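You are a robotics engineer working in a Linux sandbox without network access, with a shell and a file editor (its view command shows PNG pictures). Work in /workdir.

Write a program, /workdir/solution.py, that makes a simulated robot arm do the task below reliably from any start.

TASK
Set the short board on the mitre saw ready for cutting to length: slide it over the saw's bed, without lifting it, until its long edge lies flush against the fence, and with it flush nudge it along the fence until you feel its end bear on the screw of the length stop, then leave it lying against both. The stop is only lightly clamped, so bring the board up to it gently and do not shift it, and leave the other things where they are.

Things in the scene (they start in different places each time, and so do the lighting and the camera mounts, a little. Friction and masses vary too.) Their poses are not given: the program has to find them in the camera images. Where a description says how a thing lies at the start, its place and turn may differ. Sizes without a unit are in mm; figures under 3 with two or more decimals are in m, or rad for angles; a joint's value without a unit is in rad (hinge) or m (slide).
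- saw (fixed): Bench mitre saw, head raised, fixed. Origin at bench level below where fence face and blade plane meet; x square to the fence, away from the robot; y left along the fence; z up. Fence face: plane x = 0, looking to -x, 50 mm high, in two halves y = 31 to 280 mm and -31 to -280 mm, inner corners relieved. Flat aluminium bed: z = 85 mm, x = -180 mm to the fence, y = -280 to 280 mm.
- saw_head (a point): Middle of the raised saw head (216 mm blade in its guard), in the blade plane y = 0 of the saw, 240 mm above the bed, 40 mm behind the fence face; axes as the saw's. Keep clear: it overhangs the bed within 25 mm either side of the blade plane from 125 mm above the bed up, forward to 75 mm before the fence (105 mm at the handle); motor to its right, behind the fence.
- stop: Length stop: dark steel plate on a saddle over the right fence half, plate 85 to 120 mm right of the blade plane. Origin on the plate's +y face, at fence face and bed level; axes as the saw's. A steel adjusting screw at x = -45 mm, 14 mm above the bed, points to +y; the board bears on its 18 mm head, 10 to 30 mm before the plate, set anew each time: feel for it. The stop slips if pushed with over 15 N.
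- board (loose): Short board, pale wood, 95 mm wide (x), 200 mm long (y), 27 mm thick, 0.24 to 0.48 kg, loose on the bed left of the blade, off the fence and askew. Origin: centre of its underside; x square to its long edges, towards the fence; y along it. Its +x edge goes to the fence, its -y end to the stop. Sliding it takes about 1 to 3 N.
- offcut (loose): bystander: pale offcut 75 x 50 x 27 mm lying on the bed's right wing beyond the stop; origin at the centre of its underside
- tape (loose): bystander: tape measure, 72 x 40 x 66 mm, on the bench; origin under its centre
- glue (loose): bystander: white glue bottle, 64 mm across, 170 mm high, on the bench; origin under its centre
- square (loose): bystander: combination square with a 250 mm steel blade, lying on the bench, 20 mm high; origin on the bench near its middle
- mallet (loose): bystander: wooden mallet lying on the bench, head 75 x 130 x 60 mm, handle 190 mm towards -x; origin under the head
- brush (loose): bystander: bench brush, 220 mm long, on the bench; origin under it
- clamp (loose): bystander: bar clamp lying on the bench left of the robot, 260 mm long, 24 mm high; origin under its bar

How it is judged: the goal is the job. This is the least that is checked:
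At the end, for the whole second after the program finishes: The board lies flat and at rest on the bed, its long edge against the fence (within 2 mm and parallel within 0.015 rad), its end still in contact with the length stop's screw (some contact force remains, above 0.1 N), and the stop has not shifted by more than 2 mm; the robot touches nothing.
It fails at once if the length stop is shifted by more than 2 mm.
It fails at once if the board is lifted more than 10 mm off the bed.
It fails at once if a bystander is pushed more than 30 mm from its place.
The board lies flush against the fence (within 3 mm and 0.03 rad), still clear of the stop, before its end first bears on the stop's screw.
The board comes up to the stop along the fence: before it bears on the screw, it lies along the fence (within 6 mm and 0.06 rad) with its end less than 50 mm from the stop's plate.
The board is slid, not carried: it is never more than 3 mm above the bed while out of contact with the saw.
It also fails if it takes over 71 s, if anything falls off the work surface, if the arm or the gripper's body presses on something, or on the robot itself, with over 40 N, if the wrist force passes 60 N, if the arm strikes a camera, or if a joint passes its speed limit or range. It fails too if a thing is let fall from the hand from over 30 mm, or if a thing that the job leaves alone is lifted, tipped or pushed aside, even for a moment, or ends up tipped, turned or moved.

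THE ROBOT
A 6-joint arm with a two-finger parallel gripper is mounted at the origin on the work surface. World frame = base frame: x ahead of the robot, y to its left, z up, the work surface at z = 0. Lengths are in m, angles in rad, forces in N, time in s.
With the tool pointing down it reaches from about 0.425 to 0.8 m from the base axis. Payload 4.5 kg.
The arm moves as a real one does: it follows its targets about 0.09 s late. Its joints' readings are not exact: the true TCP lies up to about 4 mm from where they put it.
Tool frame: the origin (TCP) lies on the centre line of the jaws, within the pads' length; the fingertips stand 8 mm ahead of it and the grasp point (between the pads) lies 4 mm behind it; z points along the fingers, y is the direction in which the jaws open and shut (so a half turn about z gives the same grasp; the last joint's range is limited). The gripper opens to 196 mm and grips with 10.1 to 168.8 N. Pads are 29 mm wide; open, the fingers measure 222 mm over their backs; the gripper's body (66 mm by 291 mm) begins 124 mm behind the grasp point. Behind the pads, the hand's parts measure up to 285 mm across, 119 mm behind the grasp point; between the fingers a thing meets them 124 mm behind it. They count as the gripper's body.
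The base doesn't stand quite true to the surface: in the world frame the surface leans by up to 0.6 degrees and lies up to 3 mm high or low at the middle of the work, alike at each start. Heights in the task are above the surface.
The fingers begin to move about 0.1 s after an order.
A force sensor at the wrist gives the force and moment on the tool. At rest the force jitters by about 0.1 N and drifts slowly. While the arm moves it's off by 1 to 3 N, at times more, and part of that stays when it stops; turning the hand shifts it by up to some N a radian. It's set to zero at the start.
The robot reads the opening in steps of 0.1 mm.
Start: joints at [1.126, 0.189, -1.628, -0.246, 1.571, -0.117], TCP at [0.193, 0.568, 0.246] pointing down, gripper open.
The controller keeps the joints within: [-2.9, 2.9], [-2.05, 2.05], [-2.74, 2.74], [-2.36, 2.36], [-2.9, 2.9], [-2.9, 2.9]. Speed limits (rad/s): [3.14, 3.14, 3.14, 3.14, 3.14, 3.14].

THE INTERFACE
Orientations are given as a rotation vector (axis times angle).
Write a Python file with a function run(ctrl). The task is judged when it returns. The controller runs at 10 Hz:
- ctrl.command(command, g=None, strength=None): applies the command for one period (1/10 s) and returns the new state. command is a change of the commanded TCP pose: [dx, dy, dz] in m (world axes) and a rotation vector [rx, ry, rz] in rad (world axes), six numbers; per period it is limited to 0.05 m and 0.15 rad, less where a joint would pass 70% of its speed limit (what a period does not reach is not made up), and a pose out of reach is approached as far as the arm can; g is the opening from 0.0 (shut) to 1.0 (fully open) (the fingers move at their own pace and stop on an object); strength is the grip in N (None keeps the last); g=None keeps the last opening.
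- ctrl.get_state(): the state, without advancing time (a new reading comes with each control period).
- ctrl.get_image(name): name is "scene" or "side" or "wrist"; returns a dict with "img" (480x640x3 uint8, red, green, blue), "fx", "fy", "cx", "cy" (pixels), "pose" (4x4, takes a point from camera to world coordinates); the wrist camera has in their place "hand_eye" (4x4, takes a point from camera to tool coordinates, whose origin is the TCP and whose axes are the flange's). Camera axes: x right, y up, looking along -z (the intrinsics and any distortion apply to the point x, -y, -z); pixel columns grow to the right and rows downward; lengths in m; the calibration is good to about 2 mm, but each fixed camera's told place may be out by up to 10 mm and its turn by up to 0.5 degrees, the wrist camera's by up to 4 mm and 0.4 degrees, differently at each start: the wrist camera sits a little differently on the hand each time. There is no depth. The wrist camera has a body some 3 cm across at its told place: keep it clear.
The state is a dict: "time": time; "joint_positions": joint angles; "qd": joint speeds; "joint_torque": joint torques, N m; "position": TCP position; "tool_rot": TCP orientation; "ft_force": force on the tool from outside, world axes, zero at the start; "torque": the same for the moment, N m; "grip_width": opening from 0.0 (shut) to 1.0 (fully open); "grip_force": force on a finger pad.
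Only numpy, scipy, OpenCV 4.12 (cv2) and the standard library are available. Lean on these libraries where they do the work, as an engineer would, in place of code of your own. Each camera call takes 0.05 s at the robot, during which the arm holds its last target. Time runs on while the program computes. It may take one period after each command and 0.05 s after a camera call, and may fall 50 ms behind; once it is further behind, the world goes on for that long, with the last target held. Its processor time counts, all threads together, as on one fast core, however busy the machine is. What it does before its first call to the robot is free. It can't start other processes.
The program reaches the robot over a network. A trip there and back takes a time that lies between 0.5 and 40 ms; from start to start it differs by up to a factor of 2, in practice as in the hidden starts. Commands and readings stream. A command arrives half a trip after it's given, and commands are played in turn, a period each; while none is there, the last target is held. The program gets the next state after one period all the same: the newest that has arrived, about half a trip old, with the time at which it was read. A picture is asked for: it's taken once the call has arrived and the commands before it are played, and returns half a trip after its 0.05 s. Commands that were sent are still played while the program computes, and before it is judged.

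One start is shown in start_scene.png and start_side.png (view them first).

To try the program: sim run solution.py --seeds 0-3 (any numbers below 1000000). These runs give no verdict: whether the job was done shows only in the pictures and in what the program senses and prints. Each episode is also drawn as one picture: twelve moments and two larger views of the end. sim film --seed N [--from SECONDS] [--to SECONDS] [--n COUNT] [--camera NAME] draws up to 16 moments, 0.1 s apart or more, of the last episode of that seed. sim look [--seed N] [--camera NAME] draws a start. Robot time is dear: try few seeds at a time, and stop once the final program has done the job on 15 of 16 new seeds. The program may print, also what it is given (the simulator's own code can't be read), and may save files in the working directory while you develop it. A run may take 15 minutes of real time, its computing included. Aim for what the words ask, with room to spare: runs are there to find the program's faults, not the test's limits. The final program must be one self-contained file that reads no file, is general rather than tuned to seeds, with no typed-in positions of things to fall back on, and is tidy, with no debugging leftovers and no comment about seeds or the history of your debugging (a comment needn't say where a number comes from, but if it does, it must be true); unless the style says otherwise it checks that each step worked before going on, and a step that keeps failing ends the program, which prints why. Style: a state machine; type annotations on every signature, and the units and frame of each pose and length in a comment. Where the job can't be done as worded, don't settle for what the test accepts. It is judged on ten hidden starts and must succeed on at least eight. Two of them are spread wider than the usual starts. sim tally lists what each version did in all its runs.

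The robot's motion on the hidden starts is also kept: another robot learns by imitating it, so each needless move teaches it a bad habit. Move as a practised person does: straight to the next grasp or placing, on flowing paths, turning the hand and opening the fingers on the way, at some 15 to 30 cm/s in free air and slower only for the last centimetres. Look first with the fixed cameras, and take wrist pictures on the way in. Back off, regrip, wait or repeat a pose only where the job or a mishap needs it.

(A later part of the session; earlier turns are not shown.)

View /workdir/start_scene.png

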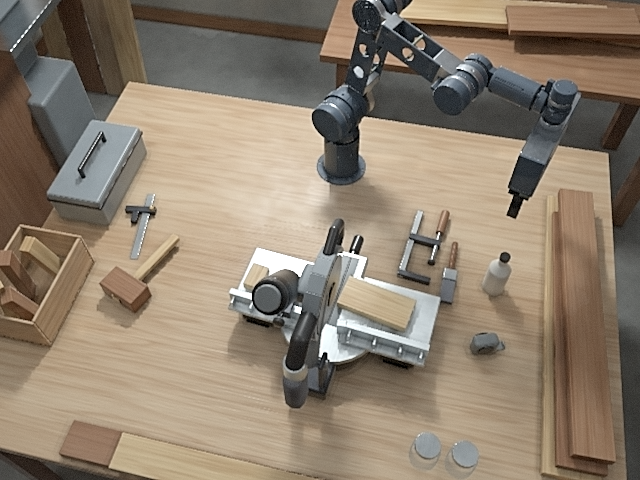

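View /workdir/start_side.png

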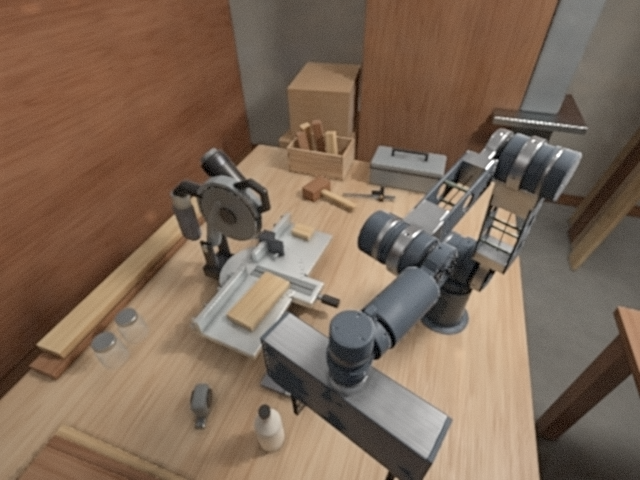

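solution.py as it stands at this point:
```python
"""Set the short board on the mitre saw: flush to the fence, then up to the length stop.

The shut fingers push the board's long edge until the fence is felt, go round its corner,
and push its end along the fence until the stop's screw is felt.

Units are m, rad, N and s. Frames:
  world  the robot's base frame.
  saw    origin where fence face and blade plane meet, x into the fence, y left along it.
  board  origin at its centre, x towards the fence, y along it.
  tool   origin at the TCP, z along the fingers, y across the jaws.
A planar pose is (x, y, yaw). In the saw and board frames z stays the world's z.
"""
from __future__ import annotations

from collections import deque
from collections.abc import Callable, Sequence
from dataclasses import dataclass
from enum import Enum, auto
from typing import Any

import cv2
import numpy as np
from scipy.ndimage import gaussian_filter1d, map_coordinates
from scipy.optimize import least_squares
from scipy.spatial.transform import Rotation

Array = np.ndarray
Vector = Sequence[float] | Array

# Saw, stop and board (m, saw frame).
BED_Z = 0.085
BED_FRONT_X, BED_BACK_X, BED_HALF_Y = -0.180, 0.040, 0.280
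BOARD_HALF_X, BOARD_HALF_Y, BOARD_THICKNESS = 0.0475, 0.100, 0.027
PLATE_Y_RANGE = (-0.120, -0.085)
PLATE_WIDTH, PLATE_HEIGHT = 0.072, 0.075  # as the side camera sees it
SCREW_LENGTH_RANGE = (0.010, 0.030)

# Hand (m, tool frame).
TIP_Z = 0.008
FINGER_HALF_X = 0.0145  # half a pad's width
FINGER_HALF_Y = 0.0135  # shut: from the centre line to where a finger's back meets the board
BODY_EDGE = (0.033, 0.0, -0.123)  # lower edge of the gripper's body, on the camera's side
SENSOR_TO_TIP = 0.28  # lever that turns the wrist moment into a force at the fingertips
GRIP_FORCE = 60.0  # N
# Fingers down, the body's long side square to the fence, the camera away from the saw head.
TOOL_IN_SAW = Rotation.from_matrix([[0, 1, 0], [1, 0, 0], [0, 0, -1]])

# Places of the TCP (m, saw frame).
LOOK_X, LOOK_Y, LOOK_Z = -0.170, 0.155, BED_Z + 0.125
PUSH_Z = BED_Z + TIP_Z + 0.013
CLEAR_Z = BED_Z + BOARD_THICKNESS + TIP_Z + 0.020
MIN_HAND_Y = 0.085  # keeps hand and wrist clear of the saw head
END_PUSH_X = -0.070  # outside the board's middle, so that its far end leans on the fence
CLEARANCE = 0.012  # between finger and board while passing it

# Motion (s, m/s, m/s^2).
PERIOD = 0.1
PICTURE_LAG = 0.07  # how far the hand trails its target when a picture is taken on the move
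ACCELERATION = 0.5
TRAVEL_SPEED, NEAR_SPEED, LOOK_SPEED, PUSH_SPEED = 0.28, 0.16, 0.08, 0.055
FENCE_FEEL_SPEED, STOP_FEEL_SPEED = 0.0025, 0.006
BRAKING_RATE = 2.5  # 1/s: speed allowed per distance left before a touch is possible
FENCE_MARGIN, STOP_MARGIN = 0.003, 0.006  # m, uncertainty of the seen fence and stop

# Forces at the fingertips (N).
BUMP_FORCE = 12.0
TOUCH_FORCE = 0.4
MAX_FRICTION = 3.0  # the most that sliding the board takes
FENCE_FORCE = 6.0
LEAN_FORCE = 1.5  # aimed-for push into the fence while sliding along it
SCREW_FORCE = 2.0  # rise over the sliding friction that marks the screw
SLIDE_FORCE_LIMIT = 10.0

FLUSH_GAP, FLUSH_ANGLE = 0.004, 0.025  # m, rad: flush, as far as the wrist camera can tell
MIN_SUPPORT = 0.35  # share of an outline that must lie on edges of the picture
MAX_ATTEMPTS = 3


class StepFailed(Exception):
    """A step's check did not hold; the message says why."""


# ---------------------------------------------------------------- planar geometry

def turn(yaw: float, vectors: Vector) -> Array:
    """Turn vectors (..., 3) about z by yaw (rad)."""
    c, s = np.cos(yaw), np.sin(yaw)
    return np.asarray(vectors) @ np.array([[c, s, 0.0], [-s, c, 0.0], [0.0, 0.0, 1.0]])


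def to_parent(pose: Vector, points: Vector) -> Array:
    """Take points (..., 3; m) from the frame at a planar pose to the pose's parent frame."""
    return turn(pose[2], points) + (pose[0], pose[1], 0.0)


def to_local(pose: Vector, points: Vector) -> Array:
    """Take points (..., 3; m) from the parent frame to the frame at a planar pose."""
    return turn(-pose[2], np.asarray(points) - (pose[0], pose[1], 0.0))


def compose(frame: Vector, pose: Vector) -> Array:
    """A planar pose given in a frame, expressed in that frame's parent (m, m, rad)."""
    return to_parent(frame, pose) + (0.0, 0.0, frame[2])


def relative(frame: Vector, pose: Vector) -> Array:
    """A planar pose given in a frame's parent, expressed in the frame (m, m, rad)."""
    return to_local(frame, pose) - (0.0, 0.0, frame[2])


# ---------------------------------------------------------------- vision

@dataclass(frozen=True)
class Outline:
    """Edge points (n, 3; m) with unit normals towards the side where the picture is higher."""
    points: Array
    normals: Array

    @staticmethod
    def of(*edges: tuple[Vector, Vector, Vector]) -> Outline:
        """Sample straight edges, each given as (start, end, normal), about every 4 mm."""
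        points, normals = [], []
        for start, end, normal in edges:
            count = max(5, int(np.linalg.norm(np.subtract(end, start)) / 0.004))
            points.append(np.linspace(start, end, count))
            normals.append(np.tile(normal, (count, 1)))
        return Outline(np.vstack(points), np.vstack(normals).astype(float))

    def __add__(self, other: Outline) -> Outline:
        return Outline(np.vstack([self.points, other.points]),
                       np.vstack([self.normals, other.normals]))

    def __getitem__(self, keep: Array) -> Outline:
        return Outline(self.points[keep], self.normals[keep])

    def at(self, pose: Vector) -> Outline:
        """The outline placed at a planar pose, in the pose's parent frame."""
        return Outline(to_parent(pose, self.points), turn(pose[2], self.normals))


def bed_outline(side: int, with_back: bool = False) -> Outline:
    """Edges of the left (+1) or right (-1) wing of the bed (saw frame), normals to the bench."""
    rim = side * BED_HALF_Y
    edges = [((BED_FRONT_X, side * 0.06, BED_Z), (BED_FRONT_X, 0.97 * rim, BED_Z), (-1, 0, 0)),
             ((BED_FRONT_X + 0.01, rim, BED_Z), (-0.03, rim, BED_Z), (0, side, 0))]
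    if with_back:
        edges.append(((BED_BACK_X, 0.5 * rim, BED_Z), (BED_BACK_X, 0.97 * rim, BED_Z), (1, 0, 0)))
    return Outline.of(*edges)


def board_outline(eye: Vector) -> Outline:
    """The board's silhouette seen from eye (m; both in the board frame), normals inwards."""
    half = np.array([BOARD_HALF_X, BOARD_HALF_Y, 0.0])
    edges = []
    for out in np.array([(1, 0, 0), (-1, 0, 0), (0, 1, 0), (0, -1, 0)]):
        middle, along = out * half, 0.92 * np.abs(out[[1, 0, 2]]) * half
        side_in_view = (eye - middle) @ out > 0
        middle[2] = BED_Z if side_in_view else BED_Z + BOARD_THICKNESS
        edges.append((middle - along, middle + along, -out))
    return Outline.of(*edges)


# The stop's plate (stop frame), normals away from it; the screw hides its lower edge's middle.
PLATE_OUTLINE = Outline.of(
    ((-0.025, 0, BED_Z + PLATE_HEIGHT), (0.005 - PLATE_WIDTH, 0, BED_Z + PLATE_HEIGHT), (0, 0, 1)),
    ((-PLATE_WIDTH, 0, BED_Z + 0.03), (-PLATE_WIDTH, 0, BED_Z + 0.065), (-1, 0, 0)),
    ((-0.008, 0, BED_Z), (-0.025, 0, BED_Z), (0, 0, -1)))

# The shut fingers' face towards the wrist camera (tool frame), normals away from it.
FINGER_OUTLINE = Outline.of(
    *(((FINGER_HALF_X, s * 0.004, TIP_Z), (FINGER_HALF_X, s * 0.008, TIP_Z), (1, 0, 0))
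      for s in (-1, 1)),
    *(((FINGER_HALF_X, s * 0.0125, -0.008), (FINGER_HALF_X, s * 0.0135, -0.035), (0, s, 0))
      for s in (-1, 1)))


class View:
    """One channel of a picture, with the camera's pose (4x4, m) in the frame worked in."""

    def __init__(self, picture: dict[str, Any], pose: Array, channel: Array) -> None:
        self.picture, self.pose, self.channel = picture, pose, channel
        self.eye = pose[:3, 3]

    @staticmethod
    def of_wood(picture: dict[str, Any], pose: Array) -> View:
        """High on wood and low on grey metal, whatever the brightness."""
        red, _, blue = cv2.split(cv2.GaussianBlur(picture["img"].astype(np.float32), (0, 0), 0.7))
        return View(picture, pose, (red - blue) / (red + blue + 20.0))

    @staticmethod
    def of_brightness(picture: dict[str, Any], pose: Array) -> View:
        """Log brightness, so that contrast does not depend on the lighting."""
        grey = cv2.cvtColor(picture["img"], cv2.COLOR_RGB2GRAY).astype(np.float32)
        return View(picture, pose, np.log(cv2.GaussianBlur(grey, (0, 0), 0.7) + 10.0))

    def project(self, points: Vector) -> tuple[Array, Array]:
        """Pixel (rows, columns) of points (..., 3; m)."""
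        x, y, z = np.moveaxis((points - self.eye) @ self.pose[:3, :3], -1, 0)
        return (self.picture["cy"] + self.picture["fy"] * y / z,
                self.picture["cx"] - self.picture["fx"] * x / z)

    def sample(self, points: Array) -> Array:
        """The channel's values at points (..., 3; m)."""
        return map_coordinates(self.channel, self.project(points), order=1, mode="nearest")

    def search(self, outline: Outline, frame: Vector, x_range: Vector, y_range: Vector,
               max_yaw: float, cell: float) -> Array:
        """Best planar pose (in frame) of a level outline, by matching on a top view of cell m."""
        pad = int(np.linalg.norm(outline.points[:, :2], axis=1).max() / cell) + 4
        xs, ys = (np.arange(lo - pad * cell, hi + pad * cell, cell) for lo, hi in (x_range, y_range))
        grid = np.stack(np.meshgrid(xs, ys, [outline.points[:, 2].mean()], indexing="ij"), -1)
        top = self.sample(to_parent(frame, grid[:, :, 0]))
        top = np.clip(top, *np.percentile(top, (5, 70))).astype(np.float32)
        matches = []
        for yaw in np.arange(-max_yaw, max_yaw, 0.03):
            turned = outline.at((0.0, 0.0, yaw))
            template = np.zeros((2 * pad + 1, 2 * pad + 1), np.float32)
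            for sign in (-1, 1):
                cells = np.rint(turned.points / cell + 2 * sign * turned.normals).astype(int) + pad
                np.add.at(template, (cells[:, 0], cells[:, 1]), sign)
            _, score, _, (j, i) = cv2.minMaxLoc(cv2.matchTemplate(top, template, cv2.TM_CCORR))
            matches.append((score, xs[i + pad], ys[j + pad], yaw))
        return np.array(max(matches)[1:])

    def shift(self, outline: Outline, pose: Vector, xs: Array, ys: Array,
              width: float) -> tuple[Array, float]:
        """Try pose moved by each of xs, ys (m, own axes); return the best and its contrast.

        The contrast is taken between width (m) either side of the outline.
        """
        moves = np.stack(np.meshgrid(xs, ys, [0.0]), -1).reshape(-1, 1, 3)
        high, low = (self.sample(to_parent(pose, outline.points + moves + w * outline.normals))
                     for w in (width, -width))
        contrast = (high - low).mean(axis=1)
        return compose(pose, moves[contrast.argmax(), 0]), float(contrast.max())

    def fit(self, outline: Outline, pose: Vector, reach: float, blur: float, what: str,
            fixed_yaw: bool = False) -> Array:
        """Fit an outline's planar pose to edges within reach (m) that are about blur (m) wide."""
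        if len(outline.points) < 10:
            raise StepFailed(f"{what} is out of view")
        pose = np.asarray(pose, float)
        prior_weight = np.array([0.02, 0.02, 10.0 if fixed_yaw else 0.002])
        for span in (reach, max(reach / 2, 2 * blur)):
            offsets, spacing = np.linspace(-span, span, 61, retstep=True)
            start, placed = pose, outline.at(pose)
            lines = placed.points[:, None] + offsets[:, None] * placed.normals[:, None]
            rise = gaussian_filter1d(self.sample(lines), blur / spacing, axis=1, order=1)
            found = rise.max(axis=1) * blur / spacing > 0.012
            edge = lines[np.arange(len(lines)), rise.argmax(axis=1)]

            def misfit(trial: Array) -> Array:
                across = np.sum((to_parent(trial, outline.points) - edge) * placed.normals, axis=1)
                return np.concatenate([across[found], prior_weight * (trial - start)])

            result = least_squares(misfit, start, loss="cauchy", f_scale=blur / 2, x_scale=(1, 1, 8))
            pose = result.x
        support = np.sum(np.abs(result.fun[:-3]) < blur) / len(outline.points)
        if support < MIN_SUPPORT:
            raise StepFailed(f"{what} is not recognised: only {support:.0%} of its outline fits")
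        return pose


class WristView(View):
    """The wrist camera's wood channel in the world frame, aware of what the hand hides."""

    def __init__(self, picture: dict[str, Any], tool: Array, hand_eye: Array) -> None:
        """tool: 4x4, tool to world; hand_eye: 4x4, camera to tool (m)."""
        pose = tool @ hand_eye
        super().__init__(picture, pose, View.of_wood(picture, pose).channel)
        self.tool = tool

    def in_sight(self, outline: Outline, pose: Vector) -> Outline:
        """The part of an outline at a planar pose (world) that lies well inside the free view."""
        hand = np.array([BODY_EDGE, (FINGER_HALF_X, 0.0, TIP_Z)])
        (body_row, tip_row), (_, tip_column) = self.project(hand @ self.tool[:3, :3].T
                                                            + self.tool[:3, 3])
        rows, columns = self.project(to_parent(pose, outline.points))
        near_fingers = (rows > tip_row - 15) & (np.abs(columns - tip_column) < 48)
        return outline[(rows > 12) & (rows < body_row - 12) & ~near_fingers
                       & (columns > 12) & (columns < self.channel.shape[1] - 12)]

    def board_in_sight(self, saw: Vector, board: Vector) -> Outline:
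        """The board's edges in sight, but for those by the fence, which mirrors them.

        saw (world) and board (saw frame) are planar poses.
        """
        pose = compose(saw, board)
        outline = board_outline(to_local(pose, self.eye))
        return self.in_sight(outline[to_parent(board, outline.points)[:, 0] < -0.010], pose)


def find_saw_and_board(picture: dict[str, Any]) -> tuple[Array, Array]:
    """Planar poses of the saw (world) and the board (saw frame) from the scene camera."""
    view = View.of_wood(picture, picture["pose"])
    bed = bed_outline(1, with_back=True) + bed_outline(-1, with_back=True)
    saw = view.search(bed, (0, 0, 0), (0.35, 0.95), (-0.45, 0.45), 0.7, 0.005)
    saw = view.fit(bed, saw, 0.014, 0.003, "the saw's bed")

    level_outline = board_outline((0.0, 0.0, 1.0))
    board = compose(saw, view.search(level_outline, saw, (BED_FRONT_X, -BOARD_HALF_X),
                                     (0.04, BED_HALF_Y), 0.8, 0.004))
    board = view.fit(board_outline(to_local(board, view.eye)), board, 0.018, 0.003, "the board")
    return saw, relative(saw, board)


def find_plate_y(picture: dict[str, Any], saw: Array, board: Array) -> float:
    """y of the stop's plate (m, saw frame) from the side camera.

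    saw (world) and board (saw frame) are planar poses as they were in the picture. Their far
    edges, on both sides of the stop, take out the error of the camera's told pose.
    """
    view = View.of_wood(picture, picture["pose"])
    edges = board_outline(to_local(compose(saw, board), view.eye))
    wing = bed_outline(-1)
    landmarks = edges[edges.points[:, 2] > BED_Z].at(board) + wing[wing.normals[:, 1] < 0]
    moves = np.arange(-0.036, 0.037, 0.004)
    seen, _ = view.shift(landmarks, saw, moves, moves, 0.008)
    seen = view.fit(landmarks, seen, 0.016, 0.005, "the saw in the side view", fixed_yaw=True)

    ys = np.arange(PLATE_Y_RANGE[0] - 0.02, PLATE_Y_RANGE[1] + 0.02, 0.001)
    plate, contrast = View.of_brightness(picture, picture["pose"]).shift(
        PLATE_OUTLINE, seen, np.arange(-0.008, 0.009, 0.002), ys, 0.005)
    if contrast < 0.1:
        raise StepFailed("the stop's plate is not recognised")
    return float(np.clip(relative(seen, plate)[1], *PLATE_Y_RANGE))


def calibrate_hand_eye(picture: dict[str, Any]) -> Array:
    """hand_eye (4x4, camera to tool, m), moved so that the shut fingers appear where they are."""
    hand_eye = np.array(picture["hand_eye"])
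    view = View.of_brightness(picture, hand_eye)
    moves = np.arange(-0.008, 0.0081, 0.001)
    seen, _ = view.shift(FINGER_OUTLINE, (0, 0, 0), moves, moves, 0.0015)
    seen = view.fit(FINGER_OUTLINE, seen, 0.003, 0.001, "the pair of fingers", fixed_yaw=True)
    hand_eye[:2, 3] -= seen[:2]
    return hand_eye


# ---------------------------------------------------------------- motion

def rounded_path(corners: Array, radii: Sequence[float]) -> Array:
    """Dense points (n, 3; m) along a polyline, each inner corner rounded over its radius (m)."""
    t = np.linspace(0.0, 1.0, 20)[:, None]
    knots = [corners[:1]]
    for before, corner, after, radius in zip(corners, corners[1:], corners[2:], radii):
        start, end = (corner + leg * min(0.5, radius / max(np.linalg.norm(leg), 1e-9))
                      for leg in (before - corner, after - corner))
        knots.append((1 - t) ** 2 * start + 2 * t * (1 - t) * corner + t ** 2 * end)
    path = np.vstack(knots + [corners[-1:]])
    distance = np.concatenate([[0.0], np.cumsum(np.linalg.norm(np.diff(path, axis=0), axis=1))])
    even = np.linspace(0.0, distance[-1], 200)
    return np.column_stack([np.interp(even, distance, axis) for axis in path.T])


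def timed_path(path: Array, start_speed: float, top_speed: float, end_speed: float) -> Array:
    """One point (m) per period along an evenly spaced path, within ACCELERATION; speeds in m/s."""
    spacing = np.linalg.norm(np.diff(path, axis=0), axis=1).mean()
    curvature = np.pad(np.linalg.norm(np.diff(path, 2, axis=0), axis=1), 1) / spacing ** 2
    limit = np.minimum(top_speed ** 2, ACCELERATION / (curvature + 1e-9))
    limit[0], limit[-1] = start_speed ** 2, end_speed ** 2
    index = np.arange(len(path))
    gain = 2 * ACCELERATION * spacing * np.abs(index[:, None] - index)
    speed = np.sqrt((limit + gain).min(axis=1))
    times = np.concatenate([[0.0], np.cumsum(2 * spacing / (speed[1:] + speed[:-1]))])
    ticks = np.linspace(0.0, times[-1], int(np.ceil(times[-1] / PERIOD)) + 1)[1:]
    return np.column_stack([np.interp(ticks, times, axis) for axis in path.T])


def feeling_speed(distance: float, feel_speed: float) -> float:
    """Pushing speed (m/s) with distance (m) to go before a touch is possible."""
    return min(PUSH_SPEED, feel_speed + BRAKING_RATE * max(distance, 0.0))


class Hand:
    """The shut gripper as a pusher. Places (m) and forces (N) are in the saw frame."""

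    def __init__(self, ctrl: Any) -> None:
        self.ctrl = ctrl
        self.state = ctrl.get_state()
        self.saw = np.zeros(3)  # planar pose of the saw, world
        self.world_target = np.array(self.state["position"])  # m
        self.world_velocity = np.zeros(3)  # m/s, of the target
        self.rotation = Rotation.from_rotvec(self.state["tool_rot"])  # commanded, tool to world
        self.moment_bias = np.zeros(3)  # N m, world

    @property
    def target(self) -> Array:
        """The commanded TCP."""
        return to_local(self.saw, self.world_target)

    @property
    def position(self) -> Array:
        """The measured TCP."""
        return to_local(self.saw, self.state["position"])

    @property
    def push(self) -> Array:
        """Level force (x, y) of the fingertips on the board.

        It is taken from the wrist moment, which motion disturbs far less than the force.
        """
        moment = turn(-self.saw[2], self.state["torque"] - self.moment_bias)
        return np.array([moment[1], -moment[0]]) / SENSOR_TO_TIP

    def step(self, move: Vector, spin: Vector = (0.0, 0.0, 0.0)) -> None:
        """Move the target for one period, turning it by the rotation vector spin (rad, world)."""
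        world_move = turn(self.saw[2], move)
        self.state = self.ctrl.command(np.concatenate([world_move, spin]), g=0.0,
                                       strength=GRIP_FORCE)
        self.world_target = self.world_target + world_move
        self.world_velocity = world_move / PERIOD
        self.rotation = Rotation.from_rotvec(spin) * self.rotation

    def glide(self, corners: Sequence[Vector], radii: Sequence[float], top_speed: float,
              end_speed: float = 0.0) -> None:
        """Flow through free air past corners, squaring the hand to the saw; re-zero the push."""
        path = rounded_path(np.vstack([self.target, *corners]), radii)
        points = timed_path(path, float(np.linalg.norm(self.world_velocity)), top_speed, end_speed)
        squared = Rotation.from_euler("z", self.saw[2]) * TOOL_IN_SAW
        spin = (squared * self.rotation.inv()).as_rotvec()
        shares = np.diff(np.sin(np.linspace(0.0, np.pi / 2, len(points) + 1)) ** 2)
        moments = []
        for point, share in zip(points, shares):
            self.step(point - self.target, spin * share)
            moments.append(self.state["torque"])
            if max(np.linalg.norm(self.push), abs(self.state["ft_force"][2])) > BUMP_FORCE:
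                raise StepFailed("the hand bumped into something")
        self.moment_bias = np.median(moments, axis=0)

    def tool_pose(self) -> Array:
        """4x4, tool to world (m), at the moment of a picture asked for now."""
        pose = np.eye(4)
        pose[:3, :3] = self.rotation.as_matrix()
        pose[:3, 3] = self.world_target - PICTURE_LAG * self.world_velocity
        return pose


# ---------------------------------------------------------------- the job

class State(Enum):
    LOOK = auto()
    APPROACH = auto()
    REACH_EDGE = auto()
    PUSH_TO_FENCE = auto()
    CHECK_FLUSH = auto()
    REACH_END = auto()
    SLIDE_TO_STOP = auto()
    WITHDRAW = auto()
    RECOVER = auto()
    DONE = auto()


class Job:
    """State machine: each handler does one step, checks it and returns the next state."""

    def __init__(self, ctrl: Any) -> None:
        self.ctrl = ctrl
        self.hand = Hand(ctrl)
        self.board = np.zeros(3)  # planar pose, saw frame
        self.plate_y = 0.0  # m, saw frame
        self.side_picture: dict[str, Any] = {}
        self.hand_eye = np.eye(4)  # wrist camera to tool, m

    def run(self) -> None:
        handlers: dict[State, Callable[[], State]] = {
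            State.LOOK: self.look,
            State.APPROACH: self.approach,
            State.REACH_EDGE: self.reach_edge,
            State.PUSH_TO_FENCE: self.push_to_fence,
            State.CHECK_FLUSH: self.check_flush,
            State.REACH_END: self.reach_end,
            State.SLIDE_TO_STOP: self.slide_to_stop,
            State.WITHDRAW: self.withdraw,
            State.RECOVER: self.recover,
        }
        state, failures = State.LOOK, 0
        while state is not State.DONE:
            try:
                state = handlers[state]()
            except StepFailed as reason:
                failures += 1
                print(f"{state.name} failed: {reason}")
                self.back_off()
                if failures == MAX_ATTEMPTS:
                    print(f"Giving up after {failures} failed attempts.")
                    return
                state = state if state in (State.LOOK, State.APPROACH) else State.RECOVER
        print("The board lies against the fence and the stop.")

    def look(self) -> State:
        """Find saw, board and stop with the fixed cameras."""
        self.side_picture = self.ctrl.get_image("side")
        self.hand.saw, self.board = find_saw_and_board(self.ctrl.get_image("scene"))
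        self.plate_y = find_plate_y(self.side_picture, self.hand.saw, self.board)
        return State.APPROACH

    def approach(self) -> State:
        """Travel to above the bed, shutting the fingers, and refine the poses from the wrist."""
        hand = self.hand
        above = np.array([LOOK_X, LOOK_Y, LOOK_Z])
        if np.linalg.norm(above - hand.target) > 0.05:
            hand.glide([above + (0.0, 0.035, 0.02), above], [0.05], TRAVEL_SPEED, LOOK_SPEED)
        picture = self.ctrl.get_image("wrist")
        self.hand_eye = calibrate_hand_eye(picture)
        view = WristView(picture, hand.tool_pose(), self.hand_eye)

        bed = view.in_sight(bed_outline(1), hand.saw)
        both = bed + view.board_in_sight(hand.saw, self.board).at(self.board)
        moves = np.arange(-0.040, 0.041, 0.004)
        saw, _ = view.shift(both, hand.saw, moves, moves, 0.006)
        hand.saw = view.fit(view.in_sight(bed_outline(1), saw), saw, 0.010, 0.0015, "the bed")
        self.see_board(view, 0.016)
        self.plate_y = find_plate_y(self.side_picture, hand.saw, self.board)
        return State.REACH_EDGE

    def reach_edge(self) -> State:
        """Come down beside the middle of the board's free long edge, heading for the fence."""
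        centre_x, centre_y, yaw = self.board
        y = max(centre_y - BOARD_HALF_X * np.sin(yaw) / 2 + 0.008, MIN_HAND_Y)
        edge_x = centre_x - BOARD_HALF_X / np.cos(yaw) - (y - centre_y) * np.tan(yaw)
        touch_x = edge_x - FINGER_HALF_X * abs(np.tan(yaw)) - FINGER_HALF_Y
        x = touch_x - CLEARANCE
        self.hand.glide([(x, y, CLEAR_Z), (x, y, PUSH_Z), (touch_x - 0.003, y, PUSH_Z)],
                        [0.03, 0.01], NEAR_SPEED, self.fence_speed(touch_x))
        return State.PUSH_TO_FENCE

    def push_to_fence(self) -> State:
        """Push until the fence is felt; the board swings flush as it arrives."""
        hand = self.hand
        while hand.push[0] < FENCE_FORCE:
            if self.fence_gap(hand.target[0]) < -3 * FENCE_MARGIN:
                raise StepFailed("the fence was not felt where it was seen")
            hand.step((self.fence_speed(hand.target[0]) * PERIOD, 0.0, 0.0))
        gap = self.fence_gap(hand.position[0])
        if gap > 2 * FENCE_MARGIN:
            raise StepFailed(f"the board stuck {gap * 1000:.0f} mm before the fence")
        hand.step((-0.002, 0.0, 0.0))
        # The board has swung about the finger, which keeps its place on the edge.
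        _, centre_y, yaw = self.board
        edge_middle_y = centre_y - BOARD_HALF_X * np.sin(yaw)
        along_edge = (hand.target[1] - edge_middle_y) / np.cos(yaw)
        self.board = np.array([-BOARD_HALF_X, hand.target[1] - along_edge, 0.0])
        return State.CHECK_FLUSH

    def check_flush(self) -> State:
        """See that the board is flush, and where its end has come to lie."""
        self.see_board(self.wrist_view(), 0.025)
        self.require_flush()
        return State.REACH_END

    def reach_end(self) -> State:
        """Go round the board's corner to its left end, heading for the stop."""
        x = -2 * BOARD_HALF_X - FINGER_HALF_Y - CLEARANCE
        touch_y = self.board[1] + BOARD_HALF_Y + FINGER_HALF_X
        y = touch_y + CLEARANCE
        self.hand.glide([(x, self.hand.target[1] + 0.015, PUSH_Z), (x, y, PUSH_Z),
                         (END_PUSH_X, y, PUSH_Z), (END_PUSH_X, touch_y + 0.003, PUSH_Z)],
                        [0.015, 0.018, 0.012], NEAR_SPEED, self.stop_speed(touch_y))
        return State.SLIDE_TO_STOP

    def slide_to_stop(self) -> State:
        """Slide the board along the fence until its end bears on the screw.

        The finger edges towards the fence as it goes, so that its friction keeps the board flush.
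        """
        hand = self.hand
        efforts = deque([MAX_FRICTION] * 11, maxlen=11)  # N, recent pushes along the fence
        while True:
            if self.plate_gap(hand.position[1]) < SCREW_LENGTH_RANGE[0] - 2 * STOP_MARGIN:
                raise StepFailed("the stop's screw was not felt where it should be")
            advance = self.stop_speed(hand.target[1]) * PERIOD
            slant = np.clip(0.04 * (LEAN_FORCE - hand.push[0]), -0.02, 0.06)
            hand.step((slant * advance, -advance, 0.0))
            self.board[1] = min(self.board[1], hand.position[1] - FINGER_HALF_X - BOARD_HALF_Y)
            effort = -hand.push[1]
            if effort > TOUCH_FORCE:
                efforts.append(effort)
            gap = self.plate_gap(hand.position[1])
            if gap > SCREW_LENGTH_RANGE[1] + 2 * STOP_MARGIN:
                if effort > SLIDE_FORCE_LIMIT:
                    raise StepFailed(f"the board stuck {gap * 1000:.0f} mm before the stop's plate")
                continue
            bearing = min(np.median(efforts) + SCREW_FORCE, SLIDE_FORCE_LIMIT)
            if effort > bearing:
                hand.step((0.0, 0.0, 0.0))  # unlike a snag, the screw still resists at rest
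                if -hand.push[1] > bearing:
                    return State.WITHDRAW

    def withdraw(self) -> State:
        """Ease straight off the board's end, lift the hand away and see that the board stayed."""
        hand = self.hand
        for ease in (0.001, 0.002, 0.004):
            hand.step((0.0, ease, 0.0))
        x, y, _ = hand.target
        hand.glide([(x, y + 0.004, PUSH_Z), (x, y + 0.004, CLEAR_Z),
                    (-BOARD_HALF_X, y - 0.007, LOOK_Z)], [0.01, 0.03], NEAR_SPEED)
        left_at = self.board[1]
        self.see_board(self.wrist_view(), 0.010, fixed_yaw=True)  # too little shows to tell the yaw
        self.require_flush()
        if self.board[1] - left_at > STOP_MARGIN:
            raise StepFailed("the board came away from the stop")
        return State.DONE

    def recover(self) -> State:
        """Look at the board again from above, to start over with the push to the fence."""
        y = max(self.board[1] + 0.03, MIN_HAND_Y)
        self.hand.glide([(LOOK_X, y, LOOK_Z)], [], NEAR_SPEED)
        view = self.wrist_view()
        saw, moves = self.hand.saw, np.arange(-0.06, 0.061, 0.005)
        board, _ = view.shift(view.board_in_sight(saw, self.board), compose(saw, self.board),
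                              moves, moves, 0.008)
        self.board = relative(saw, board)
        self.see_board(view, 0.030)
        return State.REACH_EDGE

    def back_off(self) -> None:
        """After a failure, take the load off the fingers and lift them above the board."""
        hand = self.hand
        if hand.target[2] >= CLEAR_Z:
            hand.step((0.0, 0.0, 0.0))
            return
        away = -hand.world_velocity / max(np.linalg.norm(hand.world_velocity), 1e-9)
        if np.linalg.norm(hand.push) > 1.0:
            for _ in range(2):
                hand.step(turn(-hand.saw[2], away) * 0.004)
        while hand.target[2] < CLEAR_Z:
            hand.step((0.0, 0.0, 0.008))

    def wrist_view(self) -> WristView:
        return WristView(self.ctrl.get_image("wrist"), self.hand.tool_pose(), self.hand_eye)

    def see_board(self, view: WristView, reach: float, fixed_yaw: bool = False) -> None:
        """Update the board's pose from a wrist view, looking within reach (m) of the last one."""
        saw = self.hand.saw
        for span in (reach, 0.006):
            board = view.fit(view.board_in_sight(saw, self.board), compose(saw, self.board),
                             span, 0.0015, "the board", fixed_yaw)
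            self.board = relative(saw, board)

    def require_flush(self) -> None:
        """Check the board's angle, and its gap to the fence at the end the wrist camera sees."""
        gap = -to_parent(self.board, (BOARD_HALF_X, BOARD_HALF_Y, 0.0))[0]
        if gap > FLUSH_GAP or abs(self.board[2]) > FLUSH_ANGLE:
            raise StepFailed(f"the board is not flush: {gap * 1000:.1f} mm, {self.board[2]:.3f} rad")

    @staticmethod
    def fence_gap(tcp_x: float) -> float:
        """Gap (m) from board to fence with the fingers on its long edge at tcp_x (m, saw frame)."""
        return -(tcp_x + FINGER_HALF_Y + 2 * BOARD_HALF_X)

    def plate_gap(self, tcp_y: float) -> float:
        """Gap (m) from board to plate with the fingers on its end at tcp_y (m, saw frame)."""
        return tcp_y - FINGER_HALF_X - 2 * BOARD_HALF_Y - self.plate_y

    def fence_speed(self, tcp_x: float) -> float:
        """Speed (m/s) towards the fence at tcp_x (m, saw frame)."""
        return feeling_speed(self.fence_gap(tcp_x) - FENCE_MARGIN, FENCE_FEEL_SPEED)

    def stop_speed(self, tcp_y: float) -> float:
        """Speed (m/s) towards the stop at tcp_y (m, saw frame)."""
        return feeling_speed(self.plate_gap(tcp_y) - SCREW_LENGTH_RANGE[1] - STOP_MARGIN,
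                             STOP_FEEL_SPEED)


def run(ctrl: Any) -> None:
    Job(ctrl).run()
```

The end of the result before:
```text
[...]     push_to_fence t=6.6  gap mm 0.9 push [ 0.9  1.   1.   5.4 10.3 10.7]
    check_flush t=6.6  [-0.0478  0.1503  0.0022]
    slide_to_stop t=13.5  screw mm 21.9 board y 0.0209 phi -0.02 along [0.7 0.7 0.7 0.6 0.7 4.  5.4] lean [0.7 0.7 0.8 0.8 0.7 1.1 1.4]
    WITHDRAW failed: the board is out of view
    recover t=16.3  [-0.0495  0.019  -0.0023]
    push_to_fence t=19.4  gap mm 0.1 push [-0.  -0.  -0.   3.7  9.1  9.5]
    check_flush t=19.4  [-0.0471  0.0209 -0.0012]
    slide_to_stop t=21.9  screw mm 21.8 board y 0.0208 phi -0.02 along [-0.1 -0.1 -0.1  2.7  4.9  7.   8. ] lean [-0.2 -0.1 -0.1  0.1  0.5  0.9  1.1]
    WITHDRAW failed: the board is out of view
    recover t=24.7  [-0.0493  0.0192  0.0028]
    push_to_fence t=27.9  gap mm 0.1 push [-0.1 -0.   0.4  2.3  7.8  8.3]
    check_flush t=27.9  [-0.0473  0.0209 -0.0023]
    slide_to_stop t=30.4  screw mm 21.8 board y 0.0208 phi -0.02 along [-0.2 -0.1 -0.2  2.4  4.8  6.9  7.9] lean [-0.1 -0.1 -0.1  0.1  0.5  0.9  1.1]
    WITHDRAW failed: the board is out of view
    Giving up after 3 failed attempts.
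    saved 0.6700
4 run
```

```bash
cd /workdir; cat > an2.py <<'E'
import pickle,sys,glob
from solution import *
np.set_printoptions(precision=4,suppress=True,linewidth=170)
o=[]
for key in sys.argv[1:]:
    log,ims,info,he=pickle.load(open(f'data/r_{key}.pkl','rb'));saw=info['approach'][0];b0=info['slide_to_stop'][1].copy();b0[0]=-.0475;b0[2]=0
    for n,name,p,T,st in ims:
        if name=='insp':
            v=WristView(p,T,he);o.append(p['img'][:330,:,::-1])
            ol=bed_outline(1)+bed_outline(-1);ol=ol[ol.normals[:,0]<0]
            ol=Outline.of(((-.18,-.15,BED_Z),(-.18,-.06,BED_Z),(-1,0,0)),((-.18,.06,BED_Z),(-.18,.26,BED_Z),(-1,0,0)))
            s=v.fit(v.in_sight(ol,saw),saw,.015,.0015,'bed')
            b=b0
            for sp in (.015,.005): b=relative(s,v.fit(v.board_in_sight(s,b),compose(s,b),sp,.0015,'b'))
            print(key,'insp',b,b0)
if o: cv2.imwrite('data/r.png',cv2.resize(np.vstack([np.hstack(o[:2]),np.hstack(o[2:4])]),None,fx=1.5,fy=1.5,interpolation=cv2.INTER_CUBIC))
E
python3 an2.py 0.5743 0.6562 0.6038 0.6700
cat > an3.py <<'E'
import pickle,glob
from solution import *
np.set_printoptions(precision=4,suppress=True,linewidth=170)
for fn in glob.glob('data/r_*'):
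    log,ims,info,he=pickle.load(open(fn,'rb'));saw=info['approach'][0];b0=info['slide_to_stop'][1].copy();b0[0]=-.0475;b0[2]=0
    seen=set()
    for n,name,p,T,st in ims:
        if name in('withdraw','recover') and name not in seen:
            seen.add(name);v=WristView(p,T,he);b=b0
            try:
                for sp in (.01,.006): ol=v.board_in_sight(saw,b);b=relative(saw,v.fit(ol,compose(saw,b),sp,.0015,'b',True))
                print(fn,name,to_local(saw,T[:3,3])-[0,b0[1]+.1,0],(b-b0)*1e3,(ol.normals[:,0]>.5).sum(),(ol.normals[:,1]<-.5).sum())
            except StepFailed: pass
E
python3 an3.py
```

View /workdir/data/r.png

```text
0.5743 insp [-0.0466  0.002  -0.0047] [-0.0475  0.0038  0.    ]
0.6562 insp [-0.0489  0.032   0.0002] [-0.0475  0.0334  0.    ]
0.6038 insp [-0.0472  0.0005  0.002 ] [-0.0475  0.004   0.    ]
0.6700 insp [-0.0493  0.0186  0.0018] [-0.0475  0.0208  0.    ]
data/r_0.5979.pkl withdraw [-0.1396  0.0156  0.2095] [-2.4092 -0.391   0.0024] 3 20
data/r_0.5979.pkl recover [-0.1697 -0.0503  0.21  ] [-2.2305 -1.8405 -0.005 ] 22 20
data/r_0.6700.pkl recover [-0.1685 -0.0352  0.21  ] [-1.8526 -1.823  -0.0008] 18 20
data/r_0.5903.pkl withdraw [-0.1396  0.0157  0.2095] [-0.9817 -0.8298  0.001 ] 8 19
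data/r_0.5743.pkl recover [-0.1685 -0.0184  0.21  ] [-1.0104 -0.7445 -0.0023] 15 19
data/r_0.6562.pkl recover [-0.1685 -0.0476  0.21  ] [-0.883  -1.0838 -0.0033] 22 19
data/r_0.6646.pkl withdraw [-0.1396  0.0158  0.2095] [-3.4825 -0.9611 -0.0014] 0 20
data/r_0.5809.pkl withdraw [-0.1396  0.0158  0.2095] [-1.5043 -1.0498 -0.0011] 7 19
data/r_0.6038.pkl recover [-0.1685 -0.0186  0.21  ] [-2.2298 -1.4868 -0.0066] 15 20
```

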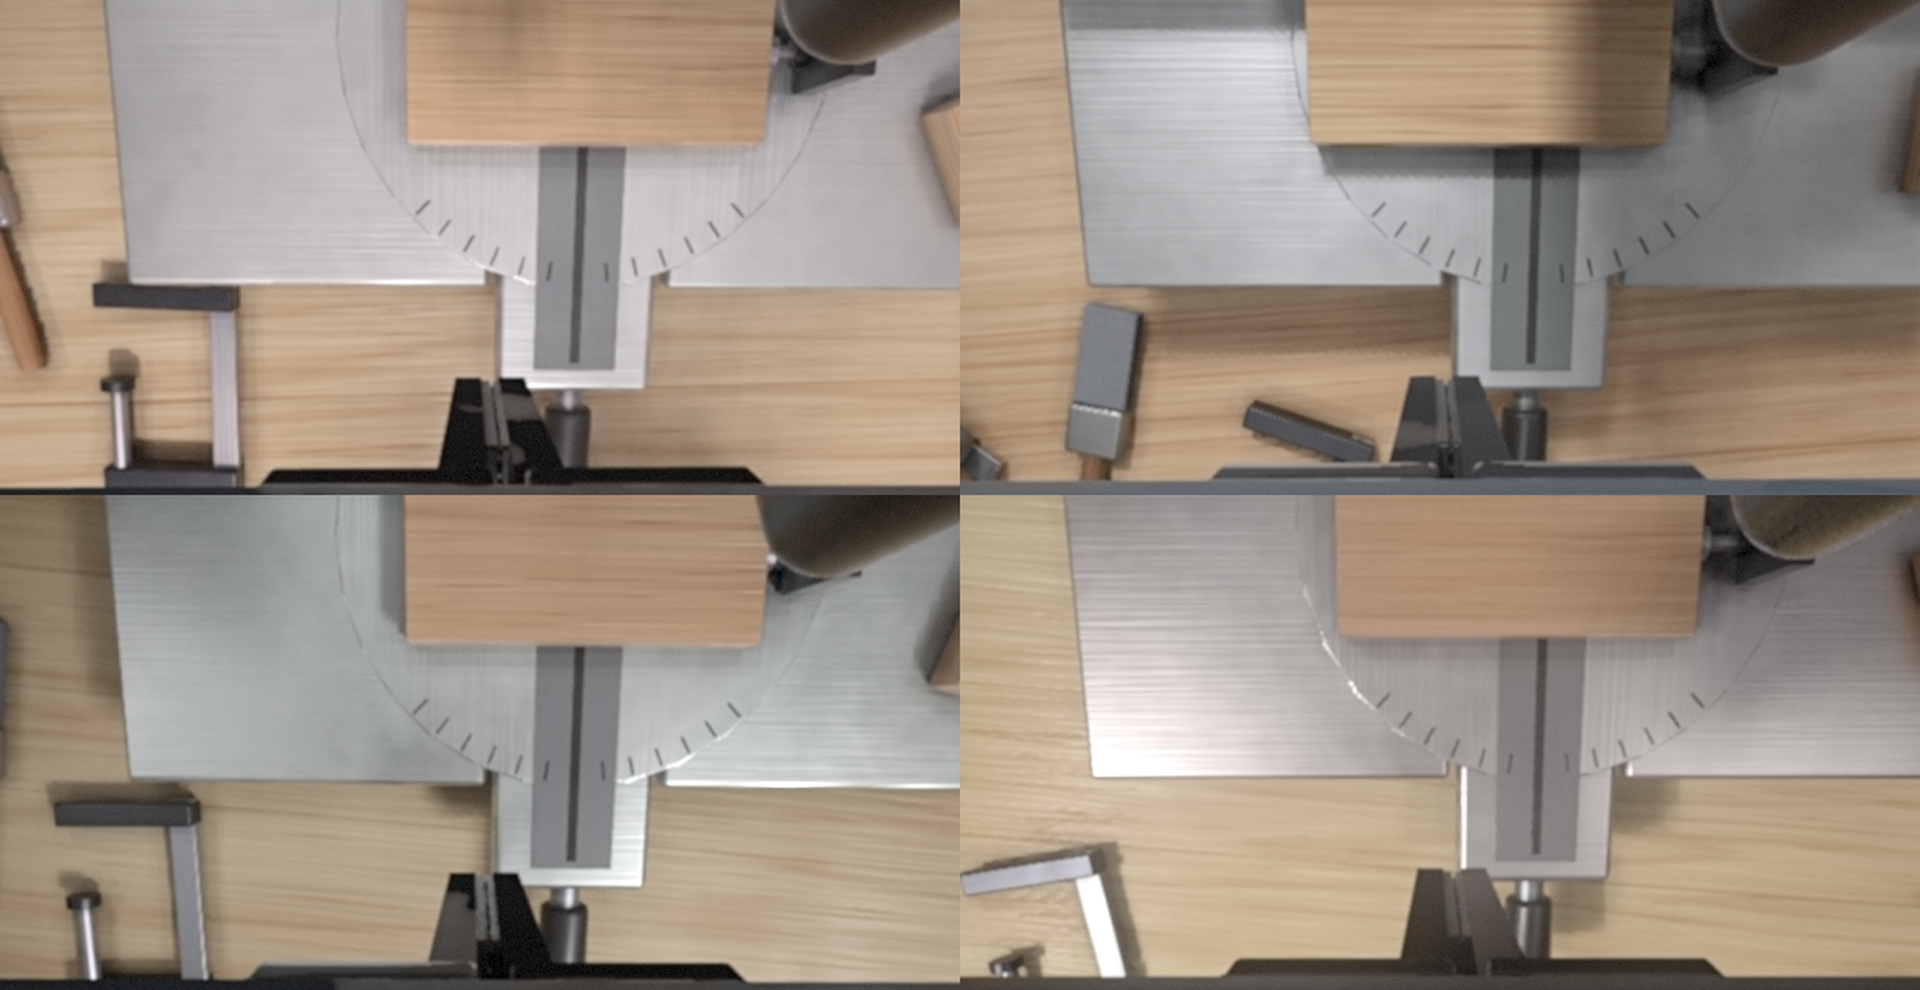

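```bash
cd /workdir; cat > ed.py <<'E'
s=open('solution.py').read()
def rep(a,b):
    global s
    assert s.count(a)==1,a
    s=s.replace(a,b)
rep("FINGER_HALF_Y = 0.0135 ","FINGER_HALF_Y = 0.014 ")
rep("FLUSH_ANGLE = 0.004,","FLUSH_ANGLE = 0.005,")
rep('''(x, y + 0.004, CLEAR_Z),
                    (-BOARD_HALF_X, y - 0.007, LOOK_Z)], [0.01, 0.03], NEAR_SPEED)''','''(x - 0.008, y + 0.004, CLEAR_Z),
                    (LOOK_X, y - 0.015, LOOK_Z)], [0.01, 0.03], NEAR_SPEED)''')
open('solution.py','w').write(s)
E
python3 ed.py
cat > skew.txt <<'E'
_run=run
def run(ctrl):
    j=Job(ctrl);h=j.hand;p0=h.world_target.copy()
    j.look();j.approach();cx,cy,a=j.board
    y=max(cy-.08*np.sign(a),.08);x=cx-.0475/np.cos(a)-(y-cy)*np.tan(a)-.018
    h.glide([(x-.012,y,CLEAR_Z),(x-.012,y,PUSH_Z),(x+.022,y,PUSH_Z)],[.02,.005],.1)
    h.glide([(x,y,PUSH_Z),(x,y,.24),to_local(h.saw,p0)],[.01,.04],.28)
    for i in range(3): h.step((0,0,0))
    _run(ctrl)
def EXTRA(j,r):
    h=j.hand;r.name='probe';ty=j.touch
    h.glide([(ty[0],ty[1]+.012,CLEAR_Z+.01),(ty[0],ty[1]+.012,PUSH_Z),(ty[0],ty[1]+.0006,PUSH_Z)],[.01,.005],.12)
    for i in range(3): h.step((0,0,0))
    out=[]
    for i in range(80):
        h.step((0,-.00003,0));out.append(((ty[1]-h.position[1])*1e3,-h.push[1]))
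        if out[-1][1]>3: break
    print(' '.join('%.2f:%.2f'%o for o in out))
def FAULT(j,n):
    if n=='withdraw': j.touch=j.hand.position.copy()
E
cat solution.py wrap.txt skew.txt > dev.py; sim run dev.py --seeds 0-1 | grep -v drawn
```

```text
seed 0: ran (28.86 s, 0.21 s of it while the program computed)
  peaks (forces smoothed over 0.04 s; joint_speed as a share of its limit): {'wrist_N': 11.63, 'joint_speed': 0.27}
  printed:
    look t=8.0  saw [ 0.5904  0.0512 -0.1336] board [-0.0828  0.1385  0.3353] plate -0.115 he 
    approach t=10.4  saw [ 0.6042  0.0368 -0.15  ] board [-0.0843  0.1425  0.3484] plate -0.111 he [ 0.0024 -0.0009]
    push_to_fence t=15.0  gap mm -1.2 push [1.1 1.1 1.2 1.7 6.9 7.9]
    check_flush t=15.0  [-0.0467  0.1271  0.0048]
    slide_to_stop t=20.6  screw mm 27.9 board y 0.0169 phi 0.34 along [0.9 0.9 0.9 0.9 0.9 3.9 5. ] lean [0.9 0.8 0.8 0.9 0.9 0.4 0.5]
    withdraw t=22.4  [-0.0478  0.0161  0.0048]
    The board lies against the fence and the stop.
    -0.68:-0.01 -0.67:0.00 -0.64:-0.03 -0.63:-0.01 -0.64:-0.02 -0.60:-0.01 -0.63:-0.06 -0.61:-0.03 -0.63:-0.02 -0.54:-0.04 -0.46:-0.02 -0.42:-0.01 -0.38:-0.04 -0.39:-0.03 -0.31:-0.02 -0.23:-0.00 -0.21:-0.01 -0.17:-0.05 -0.12:-0.05 -0.09:-0.03 -0.07:0.02 -0.09:0.31 -0.06:0.65 -0.07:1.02 -0.05:1.41 -0.04:1.86 -0.08:2.40 -0.05:2.67 -0.05:2.97 -0.04:3.29
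    saved 0.5904
seed 1: ran (29.69 s, 0.26 s of it while the program computed)
  peaks (forces smoothed over 0.04 s; joint_speed as a share of its limit): {'wrist_N': 13.33, 'joint_speed': 0.29}
  printed:
    look t=7.0  saw [0.5808 0.1106 0.1364] board [-0.0814  0.12   -0.4005] plate -0.091 he 
    approach t=9.2  saw [0.5689 0.0991 0.1126] board [-0.0826  0.122  -0.3831] plate -0.088 he [0.0015 0.0028]
    push_to_fence t=13.2  gap mm -0.0 push [0.8 0.8 0.8 1.4 7.2 8.6]
    check_flush t=13.2  [-0.0477  0.1407 -0.0011]
    slide_to_stop t=21.2  screw mm 13.3 board y 0.0254 phi 0.20 along [0.7 0.7 0.7 0.7 0.8 2.9 4.7] lean [0.7 0.8 0.7 0.7 0.8 0.3 0.5]
    withdraw t=23.0  [-0.0501  0.0245 -0.0011]
    The board lies against the fence and the stop.
    -0.72:-0.02 -0.69:-0.01 -0.71:-0.01 -0.71:-0.02 -0.67:-0.01 -0.70:0.00 -0.64:0.00 -0.60:-0.03 -0.53:-0.03 -0.50:-0.01 -0.43:0.00 -0.43:-0.04 -0.39:-0.02 -0.36:-0.01 -0.32:-0.03 -0.26:0.00 -0.23:-0.01 -0.20:-0.03 -0.16:0.01 -0.11:-0.01 -0.11:-0.01 -0.07:-0.00 -0.06:0.14 -0.05:0.46 -0.03:0.73 -0.03:0.95 0.01:1.40 -0.02:1.91 0.00:2.48 0.01:2.69 -0.02:2.96 0.02:3.29
    saved 0.5808
2 run
```

```bash
cd /workdir; cat > an4.py <<'E'
import pickle,glob
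from solution import *
np.set_printoptions(precision=1,suppress=True,linewidth=170)
o=[]
for fn in sorted(glob.glob('data/r_*')):
    log,ims,info,he=pickle.load(open(fn,'rb'));saw,board,pl=info['approach'];pic=ims[0][2]
    screw=info['slide_to_stop'][1][1]-.1
    view=View.of_wood(pic,pic['pose']);edges=board_outline(to_local(compose(saw,board),view.eye));wing=bed_outline(-1)
    A=edges[edges.points[:,2]>BED_Z].at(board);B=wing[wing.normals[:,1]<0];L=A+B
    m=np.arange(-.036,.037,.004);s0,_=view.shift(L,saw,m,m,.008);s1=view.fit(L,s0,.016,.005,'',True)
    r=[]
    for O in (L,A,B):
        try: s=view.fit(O,s1,.016,.005,'',True)
        except StepFailed: s=s1*np.nan
        r.append(relative(s1,s)[1])
    G=View.of_brightness(pic,pic['pose']);q=[]
    for O in (PLATE_OUTLINE,PLATE_OUTLINE[PLATE_OUTLINE.normals[:,2]>=0],PLATE_OUTLINE[PLATE_OUTLINE.normals[:,2]<=0]):
        p,c=G.shift(O,s1,np.arange(-.008,.009,.002),np.arange(-.14,-.065,.001),.005);q.append(relative(s1,p)[:2]*1e3)
        if O is PLATE_OUTLINE: p0,c0=p,c
    print(fn,'reg',relative(saw,s1)[:2]*1e3,'board/far',np.array(r[1:])*1e3,'plate',*q,'c %.2f'%c0,'screw %.1f'%(screw*1e3), 'len %.1f'%(screw*1e3-q[0][1]))
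    im=cv2.resize(np.clip(pic['img'][...,::-1]*(120/pic['img'].mean()),0,255).astype('u1'),None,fx=5,fy=5,interpolation=cv2.INTER_CUBIC)
    S=Outline(np.array([[-.045,screw,.099]]),np.zeros((1,3)))
    for ol,c in ((L.at(s1),(255,0,0)),(PLATE_OUTLINE.at(p0),(0,0,255)),(S.at(s1),(0,255,0))):
        for rr,cc in zip(*view.project(ol.points)): cv2.circle(im,(int(cc*5+2.5),int(rr*5+2.5)),1 if len(ol.points)>1 else 2,c,-1)
    rr,cc=int(rr*5),int(cc*5);o.append(im[rr-190:rr+250,cc-150:cc+230])
while len(o)%5:o.append(o[0]*0)
cv2.imwrite('data/r.png',np.vstack([np.hstack(o[i:i+5]) for i in range(0,len(o),5)]))
E
python3 an4.py
```

View /workdir/data/r.png

```text
data/r_0.5743.pkl reg [ 2.2 -0.8] board/far [-0.4  nan] plate [   6. -115.] [   6. -115.] [   8. -116.] c 0.52 screw -96.2 len 18.8
data/r_0.5808.pkl reg [-2.7 -1.2] board/far [-0.6  nan] plate [  6. -88.] [  6. -88.] [  6. -87.] c 0.45 screw -74.6 len 13.4
data/r_0.5809.pkl reg [-1.6  1.8] board/far [-0.9  nan] plate [  4. -87.] [  4. -86.] [  4. -86.] c 0.47 screw -71.0 len 16.0
data/r_0.5903.pkl reg [-9.3 11.8] board/far [-0.7  nan] plate [   6. -106.] [   6. -106.] [   6. -105.] c 0.40 screw -79.4 len 26.6
data/r_0.5904.pkl reg [-10.7  12.5] board/far [-2. nan] plate [   8. -111.] [   8. -111.] [   8. -111.] c 0.40 screw -83.1 len 27.9
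data/r_0.5979.pkl reg [ 8.7 -3.9] board/far [-0.5  nan] plate [ -0. -85.] [ -0. -85.] [ -6. -65.] c 0.35 screw -64.0 len 21.0
data/r_0.6038.pkl reg [ -2.5 -12.1] board/far [-1. nan] plate [   4. -113.] [   4. -113.] [ -4. -85.] c 0.37 screw -96.0 len 17.0
data/r_0.6562.pkl reg [0.5 6.3] board/far [-0.4  nan] plate [  6. -91.] [  6. -92.] [  6. -91.] c 0.40 screw -66.6 len 24.4
data/r_0.6646.pkl reg [11.8 15.5] board/far [-0.2  nan] plate [   2. -100.] [   6. -101.] [  4. -99.] c 0.30 screw -75.2 len 24.8
data/r_0.6700.pkl reg [-0.3 26.6] board/far [ 0.2 -0.4] plate [   4. -101.] [   6. -101.] [   6. -102.] c 0.34 screw -79.2 len 21.8
```

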